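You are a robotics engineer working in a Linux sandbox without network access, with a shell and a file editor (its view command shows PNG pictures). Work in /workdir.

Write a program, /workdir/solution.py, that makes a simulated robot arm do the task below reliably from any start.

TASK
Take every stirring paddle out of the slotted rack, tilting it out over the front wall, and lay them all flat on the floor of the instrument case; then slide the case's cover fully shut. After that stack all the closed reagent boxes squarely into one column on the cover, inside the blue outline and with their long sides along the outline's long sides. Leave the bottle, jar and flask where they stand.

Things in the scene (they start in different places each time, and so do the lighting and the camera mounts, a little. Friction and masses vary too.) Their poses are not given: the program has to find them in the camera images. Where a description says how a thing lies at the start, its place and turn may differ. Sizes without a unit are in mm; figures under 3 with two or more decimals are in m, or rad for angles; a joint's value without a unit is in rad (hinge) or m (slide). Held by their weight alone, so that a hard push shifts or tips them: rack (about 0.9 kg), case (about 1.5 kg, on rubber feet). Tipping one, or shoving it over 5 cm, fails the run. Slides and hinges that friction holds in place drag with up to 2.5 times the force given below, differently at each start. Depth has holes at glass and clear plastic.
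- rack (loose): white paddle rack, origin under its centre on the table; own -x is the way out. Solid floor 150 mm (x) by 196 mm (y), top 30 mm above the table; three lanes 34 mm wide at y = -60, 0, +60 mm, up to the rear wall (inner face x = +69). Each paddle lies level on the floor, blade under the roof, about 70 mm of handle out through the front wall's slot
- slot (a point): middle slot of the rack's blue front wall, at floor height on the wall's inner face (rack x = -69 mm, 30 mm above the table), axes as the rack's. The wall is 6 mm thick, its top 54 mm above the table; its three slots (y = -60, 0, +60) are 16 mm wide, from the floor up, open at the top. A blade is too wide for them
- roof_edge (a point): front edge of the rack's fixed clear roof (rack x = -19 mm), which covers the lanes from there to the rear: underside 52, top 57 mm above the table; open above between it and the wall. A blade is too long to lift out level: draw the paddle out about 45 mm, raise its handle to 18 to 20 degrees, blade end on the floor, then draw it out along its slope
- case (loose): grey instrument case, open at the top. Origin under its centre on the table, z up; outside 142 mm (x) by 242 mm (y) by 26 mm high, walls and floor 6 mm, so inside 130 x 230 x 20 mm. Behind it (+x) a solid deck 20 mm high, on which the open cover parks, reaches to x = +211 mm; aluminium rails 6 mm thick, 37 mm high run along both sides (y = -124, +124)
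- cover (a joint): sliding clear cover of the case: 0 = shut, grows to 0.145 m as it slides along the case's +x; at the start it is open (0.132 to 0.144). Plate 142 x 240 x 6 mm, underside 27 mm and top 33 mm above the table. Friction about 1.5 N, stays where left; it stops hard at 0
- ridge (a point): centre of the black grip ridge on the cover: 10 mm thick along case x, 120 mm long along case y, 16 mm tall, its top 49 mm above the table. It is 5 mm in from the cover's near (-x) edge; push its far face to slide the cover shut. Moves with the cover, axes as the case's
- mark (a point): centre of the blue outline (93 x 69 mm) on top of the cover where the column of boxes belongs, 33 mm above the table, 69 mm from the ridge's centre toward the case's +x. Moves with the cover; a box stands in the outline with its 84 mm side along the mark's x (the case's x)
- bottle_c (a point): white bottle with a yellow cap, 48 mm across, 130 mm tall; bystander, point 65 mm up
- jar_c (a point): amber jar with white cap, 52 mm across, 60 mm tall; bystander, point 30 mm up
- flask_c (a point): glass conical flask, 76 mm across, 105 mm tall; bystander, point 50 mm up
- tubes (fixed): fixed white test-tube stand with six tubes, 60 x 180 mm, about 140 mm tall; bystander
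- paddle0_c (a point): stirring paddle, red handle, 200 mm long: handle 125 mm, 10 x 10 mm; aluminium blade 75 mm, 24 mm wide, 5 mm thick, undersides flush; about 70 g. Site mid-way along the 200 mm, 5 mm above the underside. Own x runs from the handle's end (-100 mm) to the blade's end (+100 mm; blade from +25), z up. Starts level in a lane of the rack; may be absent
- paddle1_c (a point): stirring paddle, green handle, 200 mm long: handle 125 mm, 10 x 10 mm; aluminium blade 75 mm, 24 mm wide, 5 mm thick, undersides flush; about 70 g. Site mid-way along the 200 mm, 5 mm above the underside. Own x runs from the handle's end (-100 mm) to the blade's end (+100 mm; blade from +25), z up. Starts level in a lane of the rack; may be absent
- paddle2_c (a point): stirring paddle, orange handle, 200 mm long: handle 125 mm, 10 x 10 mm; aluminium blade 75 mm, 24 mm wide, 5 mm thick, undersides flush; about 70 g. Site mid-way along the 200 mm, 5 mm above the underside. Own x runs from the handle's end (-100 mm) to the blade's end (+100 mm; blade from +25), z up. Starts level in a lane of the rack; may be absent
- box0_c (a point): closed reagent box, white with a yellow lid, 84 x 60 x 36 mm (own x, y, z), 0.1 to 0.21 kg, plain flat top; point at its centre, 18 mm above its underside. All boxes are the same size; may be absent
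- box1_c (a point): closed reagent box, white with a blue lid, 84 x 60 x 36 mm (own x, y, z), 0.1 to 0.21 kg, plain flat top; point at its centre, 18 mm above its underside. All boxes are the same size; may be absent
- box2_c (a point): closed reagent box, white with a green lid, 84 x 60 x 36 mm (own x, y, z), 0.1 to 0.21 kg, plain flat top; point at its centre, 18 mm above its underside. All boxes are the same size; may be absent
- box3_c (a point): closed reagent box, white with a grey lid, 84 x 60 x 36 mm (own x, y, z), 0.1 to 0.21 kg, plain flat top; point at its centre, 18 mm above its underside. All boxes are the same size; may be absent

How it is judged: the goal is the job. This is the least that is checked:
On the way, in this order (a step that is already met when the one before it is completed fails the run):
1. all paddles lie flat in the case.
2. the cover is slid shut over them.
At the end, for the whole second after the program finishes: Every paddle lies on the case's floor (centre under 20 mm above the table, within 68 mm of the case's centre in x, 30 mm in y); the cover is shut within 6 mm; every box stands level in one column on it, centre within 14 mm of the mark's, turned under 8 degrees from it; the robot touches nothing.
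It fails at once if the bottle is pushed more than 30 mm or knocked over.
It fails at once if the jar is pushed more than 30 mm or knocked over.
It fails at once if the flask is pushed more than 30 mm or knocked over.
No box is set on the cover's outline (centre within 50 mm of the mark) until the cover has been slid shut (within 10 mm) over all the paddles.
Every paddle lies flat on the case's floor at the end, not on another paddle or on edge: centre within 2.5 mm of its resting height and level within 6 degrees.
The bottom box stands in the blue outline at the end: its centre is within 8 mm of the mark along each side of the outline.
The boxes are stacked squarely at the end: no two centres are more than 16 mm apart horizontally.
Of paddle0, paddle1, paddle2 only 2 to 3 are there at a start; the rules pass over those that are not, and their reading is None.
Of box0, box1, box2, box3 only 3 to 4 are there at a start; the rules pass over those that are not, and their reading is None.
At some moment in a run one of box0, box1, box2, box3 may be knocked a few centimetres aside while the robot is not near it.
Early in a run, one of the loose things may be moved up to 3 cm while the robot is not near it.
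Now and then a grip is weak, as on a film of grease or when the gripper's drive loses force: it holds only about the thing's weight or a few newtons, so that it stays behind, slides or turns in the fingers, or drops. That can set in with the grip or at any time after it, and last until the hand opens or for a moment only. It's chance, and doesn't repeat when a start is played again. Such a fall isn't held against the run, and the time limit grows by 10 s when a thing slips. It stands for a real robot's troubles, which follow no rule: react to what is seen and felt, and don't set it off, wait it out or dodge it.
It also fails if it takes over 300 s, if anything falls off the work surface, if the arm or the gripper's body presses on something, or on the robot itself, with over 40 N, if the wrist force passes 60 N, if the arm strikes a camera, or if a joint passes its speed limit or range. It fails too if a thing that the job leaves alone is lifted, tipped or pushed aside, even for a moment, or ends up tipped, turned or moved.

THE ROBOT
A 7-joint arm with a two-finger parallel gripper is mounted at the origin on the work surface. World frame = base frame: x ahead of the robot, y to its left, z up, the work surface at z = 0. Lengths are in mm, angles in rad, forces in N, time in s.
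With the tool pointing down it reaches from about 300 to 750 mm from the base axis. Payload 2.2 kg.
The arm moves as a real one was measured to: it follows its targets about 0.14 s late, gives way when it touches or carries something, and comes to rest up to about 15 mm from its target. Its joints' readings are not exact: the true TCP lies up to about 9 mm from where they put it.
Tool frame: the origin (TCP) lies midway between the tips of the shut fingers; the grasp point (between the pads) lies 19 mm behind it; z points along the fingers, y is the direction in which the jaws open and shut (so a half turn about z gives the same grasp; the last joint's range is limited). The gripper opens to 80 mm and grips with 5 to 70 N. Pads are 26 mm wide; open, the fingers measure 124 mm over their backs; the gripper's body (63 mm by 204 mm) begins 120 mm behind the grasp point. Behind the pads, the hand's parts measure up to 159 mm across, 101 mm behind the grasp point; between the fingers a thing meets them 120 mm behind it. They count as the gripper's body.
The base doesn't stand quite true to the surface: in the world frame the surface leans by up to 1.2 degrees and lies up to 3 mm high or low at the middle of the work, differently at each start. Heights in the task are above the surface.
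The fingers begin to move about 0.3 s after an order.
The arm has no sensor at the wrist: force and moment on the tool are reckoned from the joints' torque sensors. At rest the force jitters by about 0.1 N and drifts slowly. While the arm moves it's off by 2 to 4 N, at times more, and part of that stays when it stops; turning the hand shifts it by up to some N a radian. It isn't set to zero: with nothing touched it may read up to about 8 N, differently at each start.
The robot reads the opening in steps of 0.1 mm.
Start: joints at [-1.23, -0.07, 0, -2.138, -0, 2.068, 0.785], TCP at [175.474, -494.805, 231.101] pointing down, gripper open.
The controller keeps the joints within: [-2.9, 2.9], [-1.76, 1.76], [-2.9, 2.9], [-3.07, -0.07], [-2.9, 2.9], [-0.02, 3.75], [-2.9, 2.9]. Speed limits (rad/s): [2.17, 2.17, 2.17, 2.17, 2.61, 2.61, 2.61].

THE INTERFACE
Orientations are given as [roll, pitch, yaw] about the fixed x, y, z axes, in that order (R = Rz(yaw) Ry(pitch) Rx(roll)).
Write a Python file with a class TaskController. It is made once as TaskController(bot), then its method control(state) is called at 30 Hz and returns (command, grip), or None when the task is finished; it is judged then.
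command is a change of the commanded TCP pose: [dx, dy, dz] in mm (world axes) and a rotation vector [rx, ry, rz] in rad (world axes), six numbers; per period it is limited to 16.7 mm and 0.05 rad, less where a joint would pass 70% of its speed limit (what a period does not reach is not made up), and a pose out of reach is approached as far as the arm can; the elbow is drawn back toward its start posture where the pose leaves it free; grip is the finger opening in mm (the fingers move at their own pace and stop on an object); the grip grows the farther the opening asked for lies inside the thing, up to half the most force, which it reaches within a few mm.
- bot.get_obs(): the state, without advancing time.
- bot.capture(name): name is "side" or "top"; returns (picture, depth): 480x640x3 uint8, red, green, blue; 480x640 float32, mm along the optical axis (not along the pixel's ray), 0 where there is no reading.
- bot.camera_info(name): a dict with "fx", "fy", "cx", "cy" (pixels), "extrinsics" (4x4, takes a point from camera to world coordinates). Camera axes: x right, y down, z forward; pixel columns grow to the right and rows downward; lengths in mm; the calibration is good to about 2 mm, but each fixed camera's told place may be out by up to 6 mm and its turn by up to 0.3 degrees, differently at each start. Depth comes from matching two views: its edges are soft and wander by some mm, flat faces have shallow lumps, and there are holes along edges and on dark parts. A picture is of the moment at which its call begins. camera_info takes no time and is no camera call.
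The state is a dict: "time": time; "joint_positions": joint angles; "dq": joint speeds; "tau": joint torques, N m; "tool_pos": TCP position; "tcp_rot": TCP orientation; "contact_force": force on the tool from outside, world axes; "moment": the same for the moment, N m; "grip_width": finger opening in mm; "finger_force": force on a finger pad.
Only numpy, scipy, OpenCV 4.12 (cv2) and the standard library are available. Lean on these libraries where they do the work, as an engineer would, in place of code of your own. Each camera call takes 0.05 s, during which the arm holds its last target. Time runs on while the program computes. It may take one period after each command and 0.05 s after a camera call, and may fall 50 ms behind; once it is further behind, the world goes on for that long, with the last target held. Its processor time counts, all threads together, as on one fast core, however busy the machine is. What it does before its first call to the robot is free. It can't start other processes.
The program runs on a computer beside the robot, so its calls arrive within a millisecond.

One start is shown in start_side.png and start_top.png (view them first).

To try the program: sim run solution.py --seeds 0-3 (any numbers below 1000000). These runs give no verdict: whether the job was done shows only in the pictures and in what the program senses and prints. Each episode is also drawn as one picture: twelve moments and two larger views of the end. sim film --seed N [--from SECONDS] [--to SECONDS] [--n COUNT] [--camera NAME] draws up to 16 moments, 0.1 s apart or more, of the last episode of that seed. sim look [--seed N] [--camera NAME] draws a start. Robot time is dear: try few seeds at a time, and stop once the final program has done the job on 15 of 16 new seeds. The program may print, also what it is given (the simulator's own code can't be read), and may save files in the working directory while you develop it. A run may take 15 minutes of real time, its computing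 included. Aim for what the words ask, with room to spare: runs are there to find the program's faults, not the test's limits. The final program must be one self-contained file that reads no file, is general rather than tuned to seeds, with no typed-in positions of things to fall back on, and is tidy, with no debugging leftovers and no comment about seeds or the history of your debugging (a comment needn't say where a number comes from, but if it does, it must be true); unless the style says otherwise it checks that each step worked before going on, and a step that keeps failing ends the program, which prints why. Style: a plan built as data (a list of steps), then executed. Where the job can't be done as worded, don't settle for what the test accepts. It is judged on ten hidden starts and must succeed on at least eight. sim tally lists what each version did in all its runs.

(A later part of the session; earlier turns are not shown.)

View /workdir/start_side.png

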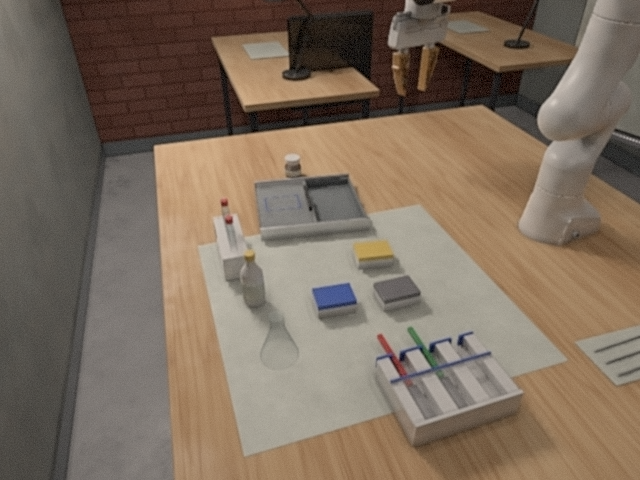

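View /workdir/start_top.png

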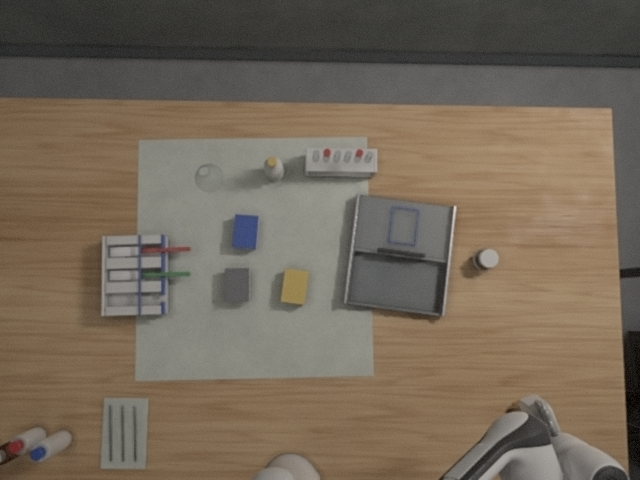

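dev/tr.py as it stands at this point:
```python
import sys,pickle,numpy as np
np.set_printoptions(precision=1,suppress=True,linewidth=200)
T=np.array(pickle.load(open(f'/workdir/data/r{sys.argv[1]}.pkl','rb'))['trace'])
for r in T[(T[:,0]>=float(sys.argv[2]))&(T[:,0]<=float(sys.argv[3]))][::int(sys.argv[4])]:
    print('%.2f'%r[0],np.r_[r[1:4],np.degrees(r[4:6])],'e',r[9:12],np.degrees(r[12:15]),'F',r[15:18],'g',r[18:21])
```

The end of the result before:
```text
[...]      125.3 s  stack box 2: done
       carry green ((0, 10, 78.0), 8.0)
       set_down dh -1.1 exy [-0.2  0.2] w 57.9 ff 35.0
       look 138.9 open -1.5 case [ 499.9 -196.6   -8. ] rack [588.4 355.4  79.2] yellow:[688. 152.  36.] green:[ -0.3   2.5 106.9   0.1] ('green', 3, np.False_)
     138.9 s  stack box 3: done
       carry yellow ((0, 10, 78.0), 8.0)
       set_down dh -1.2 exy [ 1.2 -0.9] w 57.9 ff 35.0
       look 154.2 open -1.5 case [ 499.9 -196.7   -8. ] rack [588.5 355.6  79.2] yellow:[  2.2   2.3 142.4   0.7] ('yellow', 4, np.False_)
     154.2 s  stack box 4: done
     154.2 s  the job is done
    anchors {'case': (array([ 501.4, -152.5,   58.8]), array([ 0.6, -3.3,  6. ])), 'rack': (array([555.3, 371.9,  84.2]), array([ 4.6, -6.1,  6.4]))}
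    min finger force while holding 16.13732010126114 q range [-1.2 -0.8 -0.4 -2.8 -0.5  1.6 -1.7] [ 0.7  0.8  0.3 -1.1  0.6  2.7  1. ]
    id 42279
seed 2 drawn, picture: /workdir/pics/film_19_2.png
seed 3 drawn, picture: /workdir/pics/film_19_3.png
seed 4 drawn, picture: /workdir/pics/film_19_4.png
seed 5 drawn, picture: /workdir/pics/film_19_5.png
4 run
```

```bash
cd /workdir; python3 dev/tr.py 41824 82.5 85.2 3|cut -c1-125; echo; python3 dev/tr.py 41824 92 97 3 | cut -c1-125; python3 - <<'E'
import pickle,numpy as np
for n in (41824,40598,43157,42279):
    T=np.array(pickle.load(open(f'data/r{n}.pkl','rb'))['trace']); m=(T[:,21]>0)&(T[:,20]<30); print(n,[(round(r[0],2),round(r[19],1),round(r[20],1)) for r in T[m][::max(1,m.sum()//12)].tolist()])
E
```

View /workdir/pics/film_19_5.png

```text
82.50 [ 505.9 -210.2   81.3   -7.9    0. ] e [-0.4  4.7  0.7] [ 0.1 -0.1  0.3] F [-1.2  1.  -3.8] g [40.  57.7 35. ]
82.60 [ 505.9 -210.2   81.3   -7.9    0. ] e [-1.1  2.6  0.8] [ 0.  -0.1  0.1] F [-0.3  0.6 -4.3] g [40.  57.7 35. ]
82.70 [ 505.9 -210.2   81.3   -7.9    0. ] e [-2.2 -0.1  0.8] [-0.  -0.1 -0.2] F [ 0.4  1.9 -4.6] g [40.  57.7 35. ]
82.80 [ 505.9 -210.2   81.3   -7.9    0. ] e [-2.5 -0.8  0.9] [-0.1 -0.1 -0.3] F [ 0.4  1.5 -4.8] g [40.  57.7 35. ]
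82.90 [ 505.9 -210.2   81.3   -7.9    0. ] e [-2.   0.4  0.9] [-0.1 -0.1 -0.1] F [-1.4  3.2 -4.4] g [40.  57.7 35. ]
83.00 [ 505.9 -210.2   81.3   -7.9    0. ] e [-1.4  1.7  0.9] [-0.1 -0.1  0. ] F [-0.6  1.9 -4.4] g [40.  57.7 35. ]
83.10 [ 505.9 -210.2   81.3   -7.9    0. ] e [-1.5  1.5  1. ] [-0.1 -0.1  0. ] F [-2.   1.7 -4.6] g [40.  57.7 35. ]
83.20 [ 505.9 -210.2   81.3   -7.9    0. ] e [-2.   0.2  1. ] [-0.2 -0.  -0.1] F [-1.7  3.7 -4.1] g [40.  57.7 35. ]
83.30 [ 505.9 -210.2   81.3   -7.9    0. ] e [-2.3 -0.7  1.1] [-0.2 -0.  -0.2] F [-0.7  3.6 -4.9] g [40.  57.7 35. ]
83.40 [ 505.9 -210.2   81.3   -7.9    0. ] e [-2.2 -0.5  1.1] [-0.3 -0.  -0.1] F [-0.6  3.6 -4.6] g [40.  57.7 35. ]
83.50 [ 505.9 -210.2   81.3   -7.9    0. ] e [-1.9  0.3  1.1] [-0.3 -0.  -0. ] F [-0.6  3.2 -5.3] g [40.  57.7 35. ]
83.60 [ 505.9 -210.2   81.3   -7.9    0. ] e [-1.5  0.4  1.3] [-0.3 -0.   0. ] F [-1.3  3.5 -5.7] g [40.  57.7 35. ]
83.70 [ 505.9 -210.2   81.3   -7.9    0. ] e [-1.2 -0.3  1.3] [-0.4 -0.  -0. ] F [-1.6  3.7 -5.1] g [40.  57.7 35. ]
83.80 [ 505.9 -210.2   81.3   -7.9    0. ] e [-1.  -1.3  0.8] [-0.4 -0.  -0.1] F [-2.5  2.6 -5.2] g [40.  57.7 35. ]
83.90 [ 505.9 -210.2   81.3   -7.9    0. ] e [-0.6 -1.3  0.1] [-0.3  0.  -0.1] F [-0.9  1.9 -4.2] g [40.  57.7 35. ]
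84.00 [ 505.9 -210.2   81.3   -7.9    0. ] e [-0.  -0.7 -0.3] [-0.2 -0.  -0.1] F [ 0.6  0.9 -4. ] g [40.  57.7 35. ]
84.10 [ 505.9 -210.2   81.1   -7.9    0. ] e [ 0.4 -0.3 -0.3] [-0.2 -0.1 -0. ] F [ 0.2  1.3 -3.7] g [40.  57.7 35. ]
84.20 [ 505.9 -210.2   79.7   -7.9    0. ] e [ 0.5 -0.4 -0.1] [-0.2 -0.1 -0. ] F [-0.1  0.8 -3.8] g [40.  57.7 35. ]
84.30 [ 505.9 -210.2   76.1   -7.9    0. ] e [ 0.3 -0.5 -0.7] [-0.1 -0.  -0. ] F [-0.6  0.9 -4.1] g [40.  57.7 35. ]
84.40 [ 505.9 -210.2   70.5   -7.9    0. ] e [ 0.5 -0.7 -2.6] [-0.1  0.1 -0. ] F [-0.4  1.2 -3. ] g [40.  57.7 35. ]
84.50 [ 505.9 -210.2   64.1   -7.9    0. ] e [ 1.6 -1.1 -5.3] [-0.   0.2 -0. ] F [ 0.   2.  -3.2] g [40.  57.7 35. ]
84.60 [ 505.9 -210.2   58.    -7.9    0. ] e [ 2.9 -1.3 -6.7] [0.  0.2 0. ] F [-0.2  1.4 -2.6] g [40.  57.7 35. ]
84.70 [ 505.9 -210.2   53.3   -7.9    0. ] e [ 3.1 -1.1 -4.7] [0.1 0.2 0. ] F [-0.2  1.8 -3.5] g [40.  57.7 35. ]
84.80 [ 505.9 -210.2   50.1   -7.9    0. ] e [ 3.1 -1.  -0.1] [ 0.1 -0.  -0. ] F [ 1.1  1.9 -4.4] g [40.  57.7 35. ]
84.90 [ 505.9 -210.2   47.9   -7.9    0. ] e [ 3.5 -1.1  4.1] [ 0.1 -0.2 -0. ] F [ 0.5  0.8 -4.8] g [40.  57.7 35. ]
85.00 [ 502.4 -209.1   45.6   -7.9    0. ] e [-1.2  0.4 -0.6] [ 0.1 -0.1 -0. ] F [ 1.1  1.9 -2.3] g [78.  57.7 35. ]
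85.10 [ 502.4 -209.1   45.6   -7.9    0. ] e [-1.1  0.8 -0.1] [0.2 0.1 0. ] F [1.2 1.6 0.8] g [78.  57.7 35. ]
85.20 [ 502.4 -209.1   45.6   -7.9    0. ] e [-1.1  0.8 -0.1] [0.2 0.1 0. ] F [ 1.3  1.4 -0.4] g [78.  57.7 35. ]

92.02 [ 501.  -208.3   59.5   -8.4    0. ] e [-0.3  0.3 -1.2] [ 0. -0. -0.] F [-1.6  1.7 -2.1] g [78. 78.  0.]
92.12 [ 501.  -208.3   56.    -8.4    0. ] e [-0.5  0.3 -1.6] [ 0.  0. -0.] F [-0.8  0.9 -1.5] g [78. 78.  0.]
92.22 [ 501.  -208.3   52.7   -8.4    0. ] e [-0.2  0.1 -0.8] [ 0.  0. -0.] F [ 0.6  2.  -1.5] g [78. 78.  0.]
92.32 [ 501.  -208.3   50.1   -8.4    0. ] e [ 0.2 -0.1  0.4] [ 0. -0.  0.] F [ 1.5  1.3 -0.9] g [78. 78.  0.]
92.42 [ 501.  -208.3   48.7   -8.4    0. ] e [ 0.2 -0.   1.1] [-0.  -0.1  0. ] F [ 0.9  2.3 -0.6] g [78. 78.  0.]
92.52 [ 501.  -208.3   48.3   -8.4    0. ] e [0.  0.1 1.3] [-0.  -0.1  0. ] F [-1.7  3.5 -1.2] g [78. 78.  0.]
92.62 [ 501.  -208.3   48.3   -8.4    0. ] e [-0.1  0.1  1.1] [-0. -0.  0.] F [-0.1  2.8 -0.5] g [78. 78.  0.]
92.72 [ 501.  -208.3   48.3   -8.4    0. ] e [-0.3  0.1  1. ] [-0. -0.  0.] F [-0.5  2.9 -0.3] g [78. 78.  0.]
92.82 [ 501.  -208.3   48.3   -8.4    0. ] e [-0.3 -0.   1. ] [-0. -0.  0.] F [-0.2  2.9 -0.5] g [40. 78.  0.]
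92.92 [ 501.  -208.3   48.3   -8.4    0. ] e [-0.3 -0.1  1. ] [-0. -0.  0.] F [-0.2  3.  -0.7] g [40. 78.  0.]
93.02 [ 501.  -208.3   48.3   -8.4    0. ] e [-0.3 -0.1  1. ] [-0.1  0.   0. ] F [ 0.1  3.1 -0.8] g [40. 78.  0.]
93.12 [ 501.  -208.3   48.3   -8.4    0. ] e [-0.3 -0.1  1. ] [-0.1  0.   0. ] F [ 0.   3.1 -1. ] g [40. 78.  0.]
93.22 [ 501.  -208.3   48.3   -8.4    0. ] e [-0.3 -0.1  1. ] [-0.1  0.   0. ] F [-0.   3.4 -1. ] g [40.  71.8  0. ]
93.32 [ 501.  -208.3   48.3   -8.4    0. ] e [-0.3 -0.2  1. ] [-0.1  0.   0. ] F [-0.4  1.8 -1. ] g [40.  62.3  1. ]
93.42 [ 501.  -208.3   48.3   -8.4    0. ] e [-0.3 -0.1  1. ] [-0.1  0.   0. ] F [ 0.4  2.8 -0.9] g [40.  57.6 35. ]
93.52 [ 501.  -208.3   48.3   -8.4    0. ] e [-0.3 -0.1  1. ] [-0.1  0.   0. ] F [ 0.2  2.9 -0.9] g [40.  57.6 35. ]
93.62 [ 501.  -208.3   48.6   -8.4    0. ] e [-0.3 -0.1  1. ] [-0.1  0.   0. ] F [-0.   2.8 -0.8] g [40.  59.5  6.2]
93.72 [ 501.  -208.3   49.7   -8.4    0. ] e [-0.3 -0.1  1.1] [-0.1  0.   0. ] F [ 0.   2.6 -0.9] g [40.  59.5  5.7]
93.82 [ 501.  -208.3   52.1   -8.4    0. ] e [-0.4 -0.1  1.9] [-0.1  0.   0. ] F [ 0.1  2.5 -1.1] g [40.  59.5  5.7]
93.92 [ 501.1 -208.3   55.3   -8.4    0. ] e [-0.6 -0.1  3.4] [-0.1  0.1  0. ] F [-1.   2.4 -2.3] g [40.  59.5  5.7]
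94.02 [ 501.3 -208.4   58.6   -8.4    0. ] e [-1.6 -0.   4.1] [-0.   0.3  0. ] F [-1.   2.7 -3.2] g [40.  59.5  5.7]
94.12 [ 502.2 -209.    60.9   -8.3    0. ] e [-1.4 -0.2  3.1] [-0.   0.3  0. ] F [ 0.3  1.  -2.6] g [40.  59.3  5.7]
94.22 [ 503.7 -209.9   62.1   -8.2    0. ] e [-0.2 -0.7  0.3] [-0.1  0.3  0.1] F [-0.   1.7 -2.4] g [40.  58.9  5.7]
94.32 [ 505.2 -210.8   62.3   -8.     0. ] e [ 1.1 -1.5 -2.3] [-0.1  0.3  0.2] F [ 0.9  2.3 -1.8] g [40.  58.1  5.7]
94.42 [ 505.8 -211.2   62.3   -8.     0. ] e [ 1.9 -2.2 -3.3] [-0.1  0.3  0.2] F [ 0.1  1.1 -2.2] g [40.  57.6  5.7]
94.52 [ 505.8 -211.2   62.3   -8.     0. ] e [ 2.4 -2.6 -3.9] [-0.1  0.3  0.1] F [-0.4  2.5 -0.5] g [40.  57.3  5.7]
94.62 [ 505.8 -211.2   62.3   -8.     0. ] e [ 2.1 -2.1 -3.9] [-0.1  0.2  0.1] F [0.4 3.4 0.1] g [40.  57.3  5.7]
94.72 [ 505.8 -211.2   62.3   -8.     0. ] e [ 1.2 -1.5 -3.2] [-0.1  0.2  0. ] F [-0.8  3.3 -0.4] g [40.  57.6  5.7]
94.82 [ 505.8 -211.2   62.3   -8.     0. ] e [ 0.4 -1.  -2. ] [-0.1  0.1 -0. ] F [-0.4  3.1 -0.4] g [40.  58.   5.7]
94.92 [ 505.8 -211.2   62.3   -8.     0. ] e [ 0.  -0.8 -0.8] [-0.1  0.  -0. ] F [0.4 2.3 0.6] g [40.  58.3  5.7]
95.02 [ 505.8 -211.2   62.3   -8.     0. ] e [-0.1 -0.5 -0.3] [-0.1  0.  -0. ] F [0.7 2.3 0.2] g [40.  58.5  5.7]
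95.12 [ 505.8 -211.2   62.3   -8.     0. ] e [-0.1 -0.3 -0.3] [-0. -0. -0.] F [ 0.9  2.5 -1. ] g [40.  58.5  5.7]
95.22 [ 505.8 -211.2   61.6   -8.     0. ] e [ 0.  -0.1 -0.3] [-0. -0. -0.] F [ 0.7  2.9 -0.8] g [40.  58.5  5.7]
95.32 [ 505.8 -211.2   59.8   -8.     0. ] e [ 0.1 -0.  -0.6] [-0. -0. -0.] F [ 0.5  2.9 -0.5] g [40.  58.5  5.7]
95.42 [ 505.8 -211.2   57.3   -8.     0. ] e [ 0.3 -0.1 -1.7] [-0.  -0.1 -0.1] F [0.9 3.3 0. ] g [40.  58.5  5.7]
95.52 [ 505.8 -211.2   54.9   -8.     0. ] e [ 0.9 -0.1 -2.5] [-0.1 -0.2 -0.1] F [ 0.8  2.8 -1.7] g [40.  58.8  5.7]
95.62 [ 505.8 -211.2   52.9   -8.     0. ] e [ 0.8 -0.1 -1.9] [-0.1 -0.2 -0.1] F [ 0.3  1.8 -1.2] g [40.  59.1  5.7]
95.72 [ 505.8 -211.2   50.9   -8.     0. ] e [ 0.2 -0.1 -0.1] [-0.1 -0.2 -0.1] F [-2.1  1.9 -0.7] g [40.  59.3  5.7]
95.82 [ 505.8 -211.2   48.9   -8.     0. ] e [-0.  -0.1  1.2] [-0.  -0.2 -0.1] F [-1.2  1.  -1.7] g [40.  59.5  5.7]
95.92 [ 505.8 -211.2   46.9   -8.     0. ] e [-0.2  0.2  1. ] [-0.  -0.2 -0.1] F [-0.8  2.7 -0.2] g [40.  59.5  5.7]
96.02 [ 505.8 -211.2   44.9   -8.     0. ] e [-0.4  0.5 -0.3] [-0.  -0.1 -0.1] F [-1.2  2.1 -0.4] g [40.  59.5  5.7]
96.12 [ 505.8 -211.2   42.9   -8.     0. ] e [-0.8  0.8 -1.3] [ 0.  -0.1 -0.1] F [ 0.6  2.1 -0.7] g [40.  59.5  5.7]
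96.22 [ 505.8 -211.2   40.9   -8.     0. ] e [-1.1  0.9 -1.4] [ 0.  -0.  -0.1] F [ 1.2  2.1 -0.6] g [40.  59.6  5.7]
96.32 [ 505.8 -211.2   39.    -8.     0. ] e [-1.2  0.8 -0.5] [ 0.1 -0.  -0.1] F [ 0.8  1.3 -2.2] g [40.  59.6  5.7]
96.42 [ 505.8 -211.2   37.5   -8.     0. ] e [-1.2  0.8  0.5] [ 0.  -0.1 -0.1] F [ 0.   1.2 -0.1] g [40.  59.7  5.7]
96.52 [ 505.8 -211.2   36.6   -8.     0. ] e [-1.1  0.8  0.8] [ 0.  -0.1 -0.1] F [-1.3  0.8 -0.9] g [40.  59.7  5.7]
96.62 [ 505.8 -211.2   36.3   -8.     0. ] e [-1.1  0.8  0.6] [ 0.  -0.1 -0.1] F [-0.8  1.4 -1.4] g [40.  59.7  5.7]
96.72 [ 505.8 -211.2   36.3   -8.     0. ] e [-1.1  0.8  0.4] [ 0.1 -0.  -0.1] F [-0.3  1.5 -1.7] g [40.  59.7  5.7]
96.82 [ 506.9 -212.    35.9   -8.     0. ] e [0.  0.  0.1] [ 0.1 -0.  -0.1] F [-0.5  1.7 -1.9] g [73.7 59.7  5.7]
96.92 [ 506.9 -212.    35.9   -8.     0. ] e [0.1 0.1 0.4] [ 0.  -0.  -0.1] F [-0.7  1.3 -2. ] g [73.7 59.7  5.7]
41824 [(81.6, 58.6, 19.7), (93.75, 59.5, 5.7), (94.02, 59.5, 5.7), (94.28, 58.4, 5.7), (94.55, 57.2, 5.7), (94.82, 58.0, 5.7), (95.08, 58.5, 5.7), (95.35, 58.5, 5.7), (95.62, 59.1, 5.7), (95.88, 59.5, 5.7), (96.15, 59.6, 5.7), (96.42, 59.7, 5.7), (96.68, 59.7, 5.7)]
40598 [(52.14, 8.0, 10.8), (52.67, 9.2, 4.8), (96.64, 58.8, 11.9), (97.17, 56.8, 11.9), (97.71, 57.5, 11.9), (98.24, 57.5, 11.9), (98.78, 57.5, 11.9), (99.31, 57.9, 12.0), (99.84, 57.7, 11.9), (100.38, 57.6, 11.9), (100.91, 57.6, 11.9), (101.44, 58.8, 11.9), (101.97, 59.3, 11.9)]
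43157 [(29.62, 8.0, 10.8), (29.65, 8.9, 6.3), (29.68, 9.0, 5.5), (29.72, 9.1, 5.3), (29.75, 9.1, 5.2), (29.78, 9.1, 5.2), (29.82, 9.1, 5.2), (29.85, 9.1, 5.2), (29.88, 9.1, 5.2), (29.92, 9.1, 5.2), (29.95, 9.1, 5.2), (29.98, 9.1, 5.2), (30.02, 9.1, 5.2), (30.05, 9.1, 5.2), (30.08, 9.1, 5.2), (30.12, 9.1, 5.2), (30.15, 9.1, 5.2), (30.18, 7.7, 17.7)]
42279 [(29.0, 6.8, 23.5), (29.43, 7.6, 16.1), (29.87, 7.6, 16.1), (30.3, 7.6, 16.1), (30.73, 7.6, 16.1), (31.17, 7.6, 16.1), (31.65, 7.6, 16.1), (32.08, 7.6, 16.1), (32.52, 7.6, 16.1), (32.95, 7.6, 16.1), (33.38, 7.6, 16.1), (33.87, 7.6, 16.1), (34.3, 7.6, 16.1)]
```

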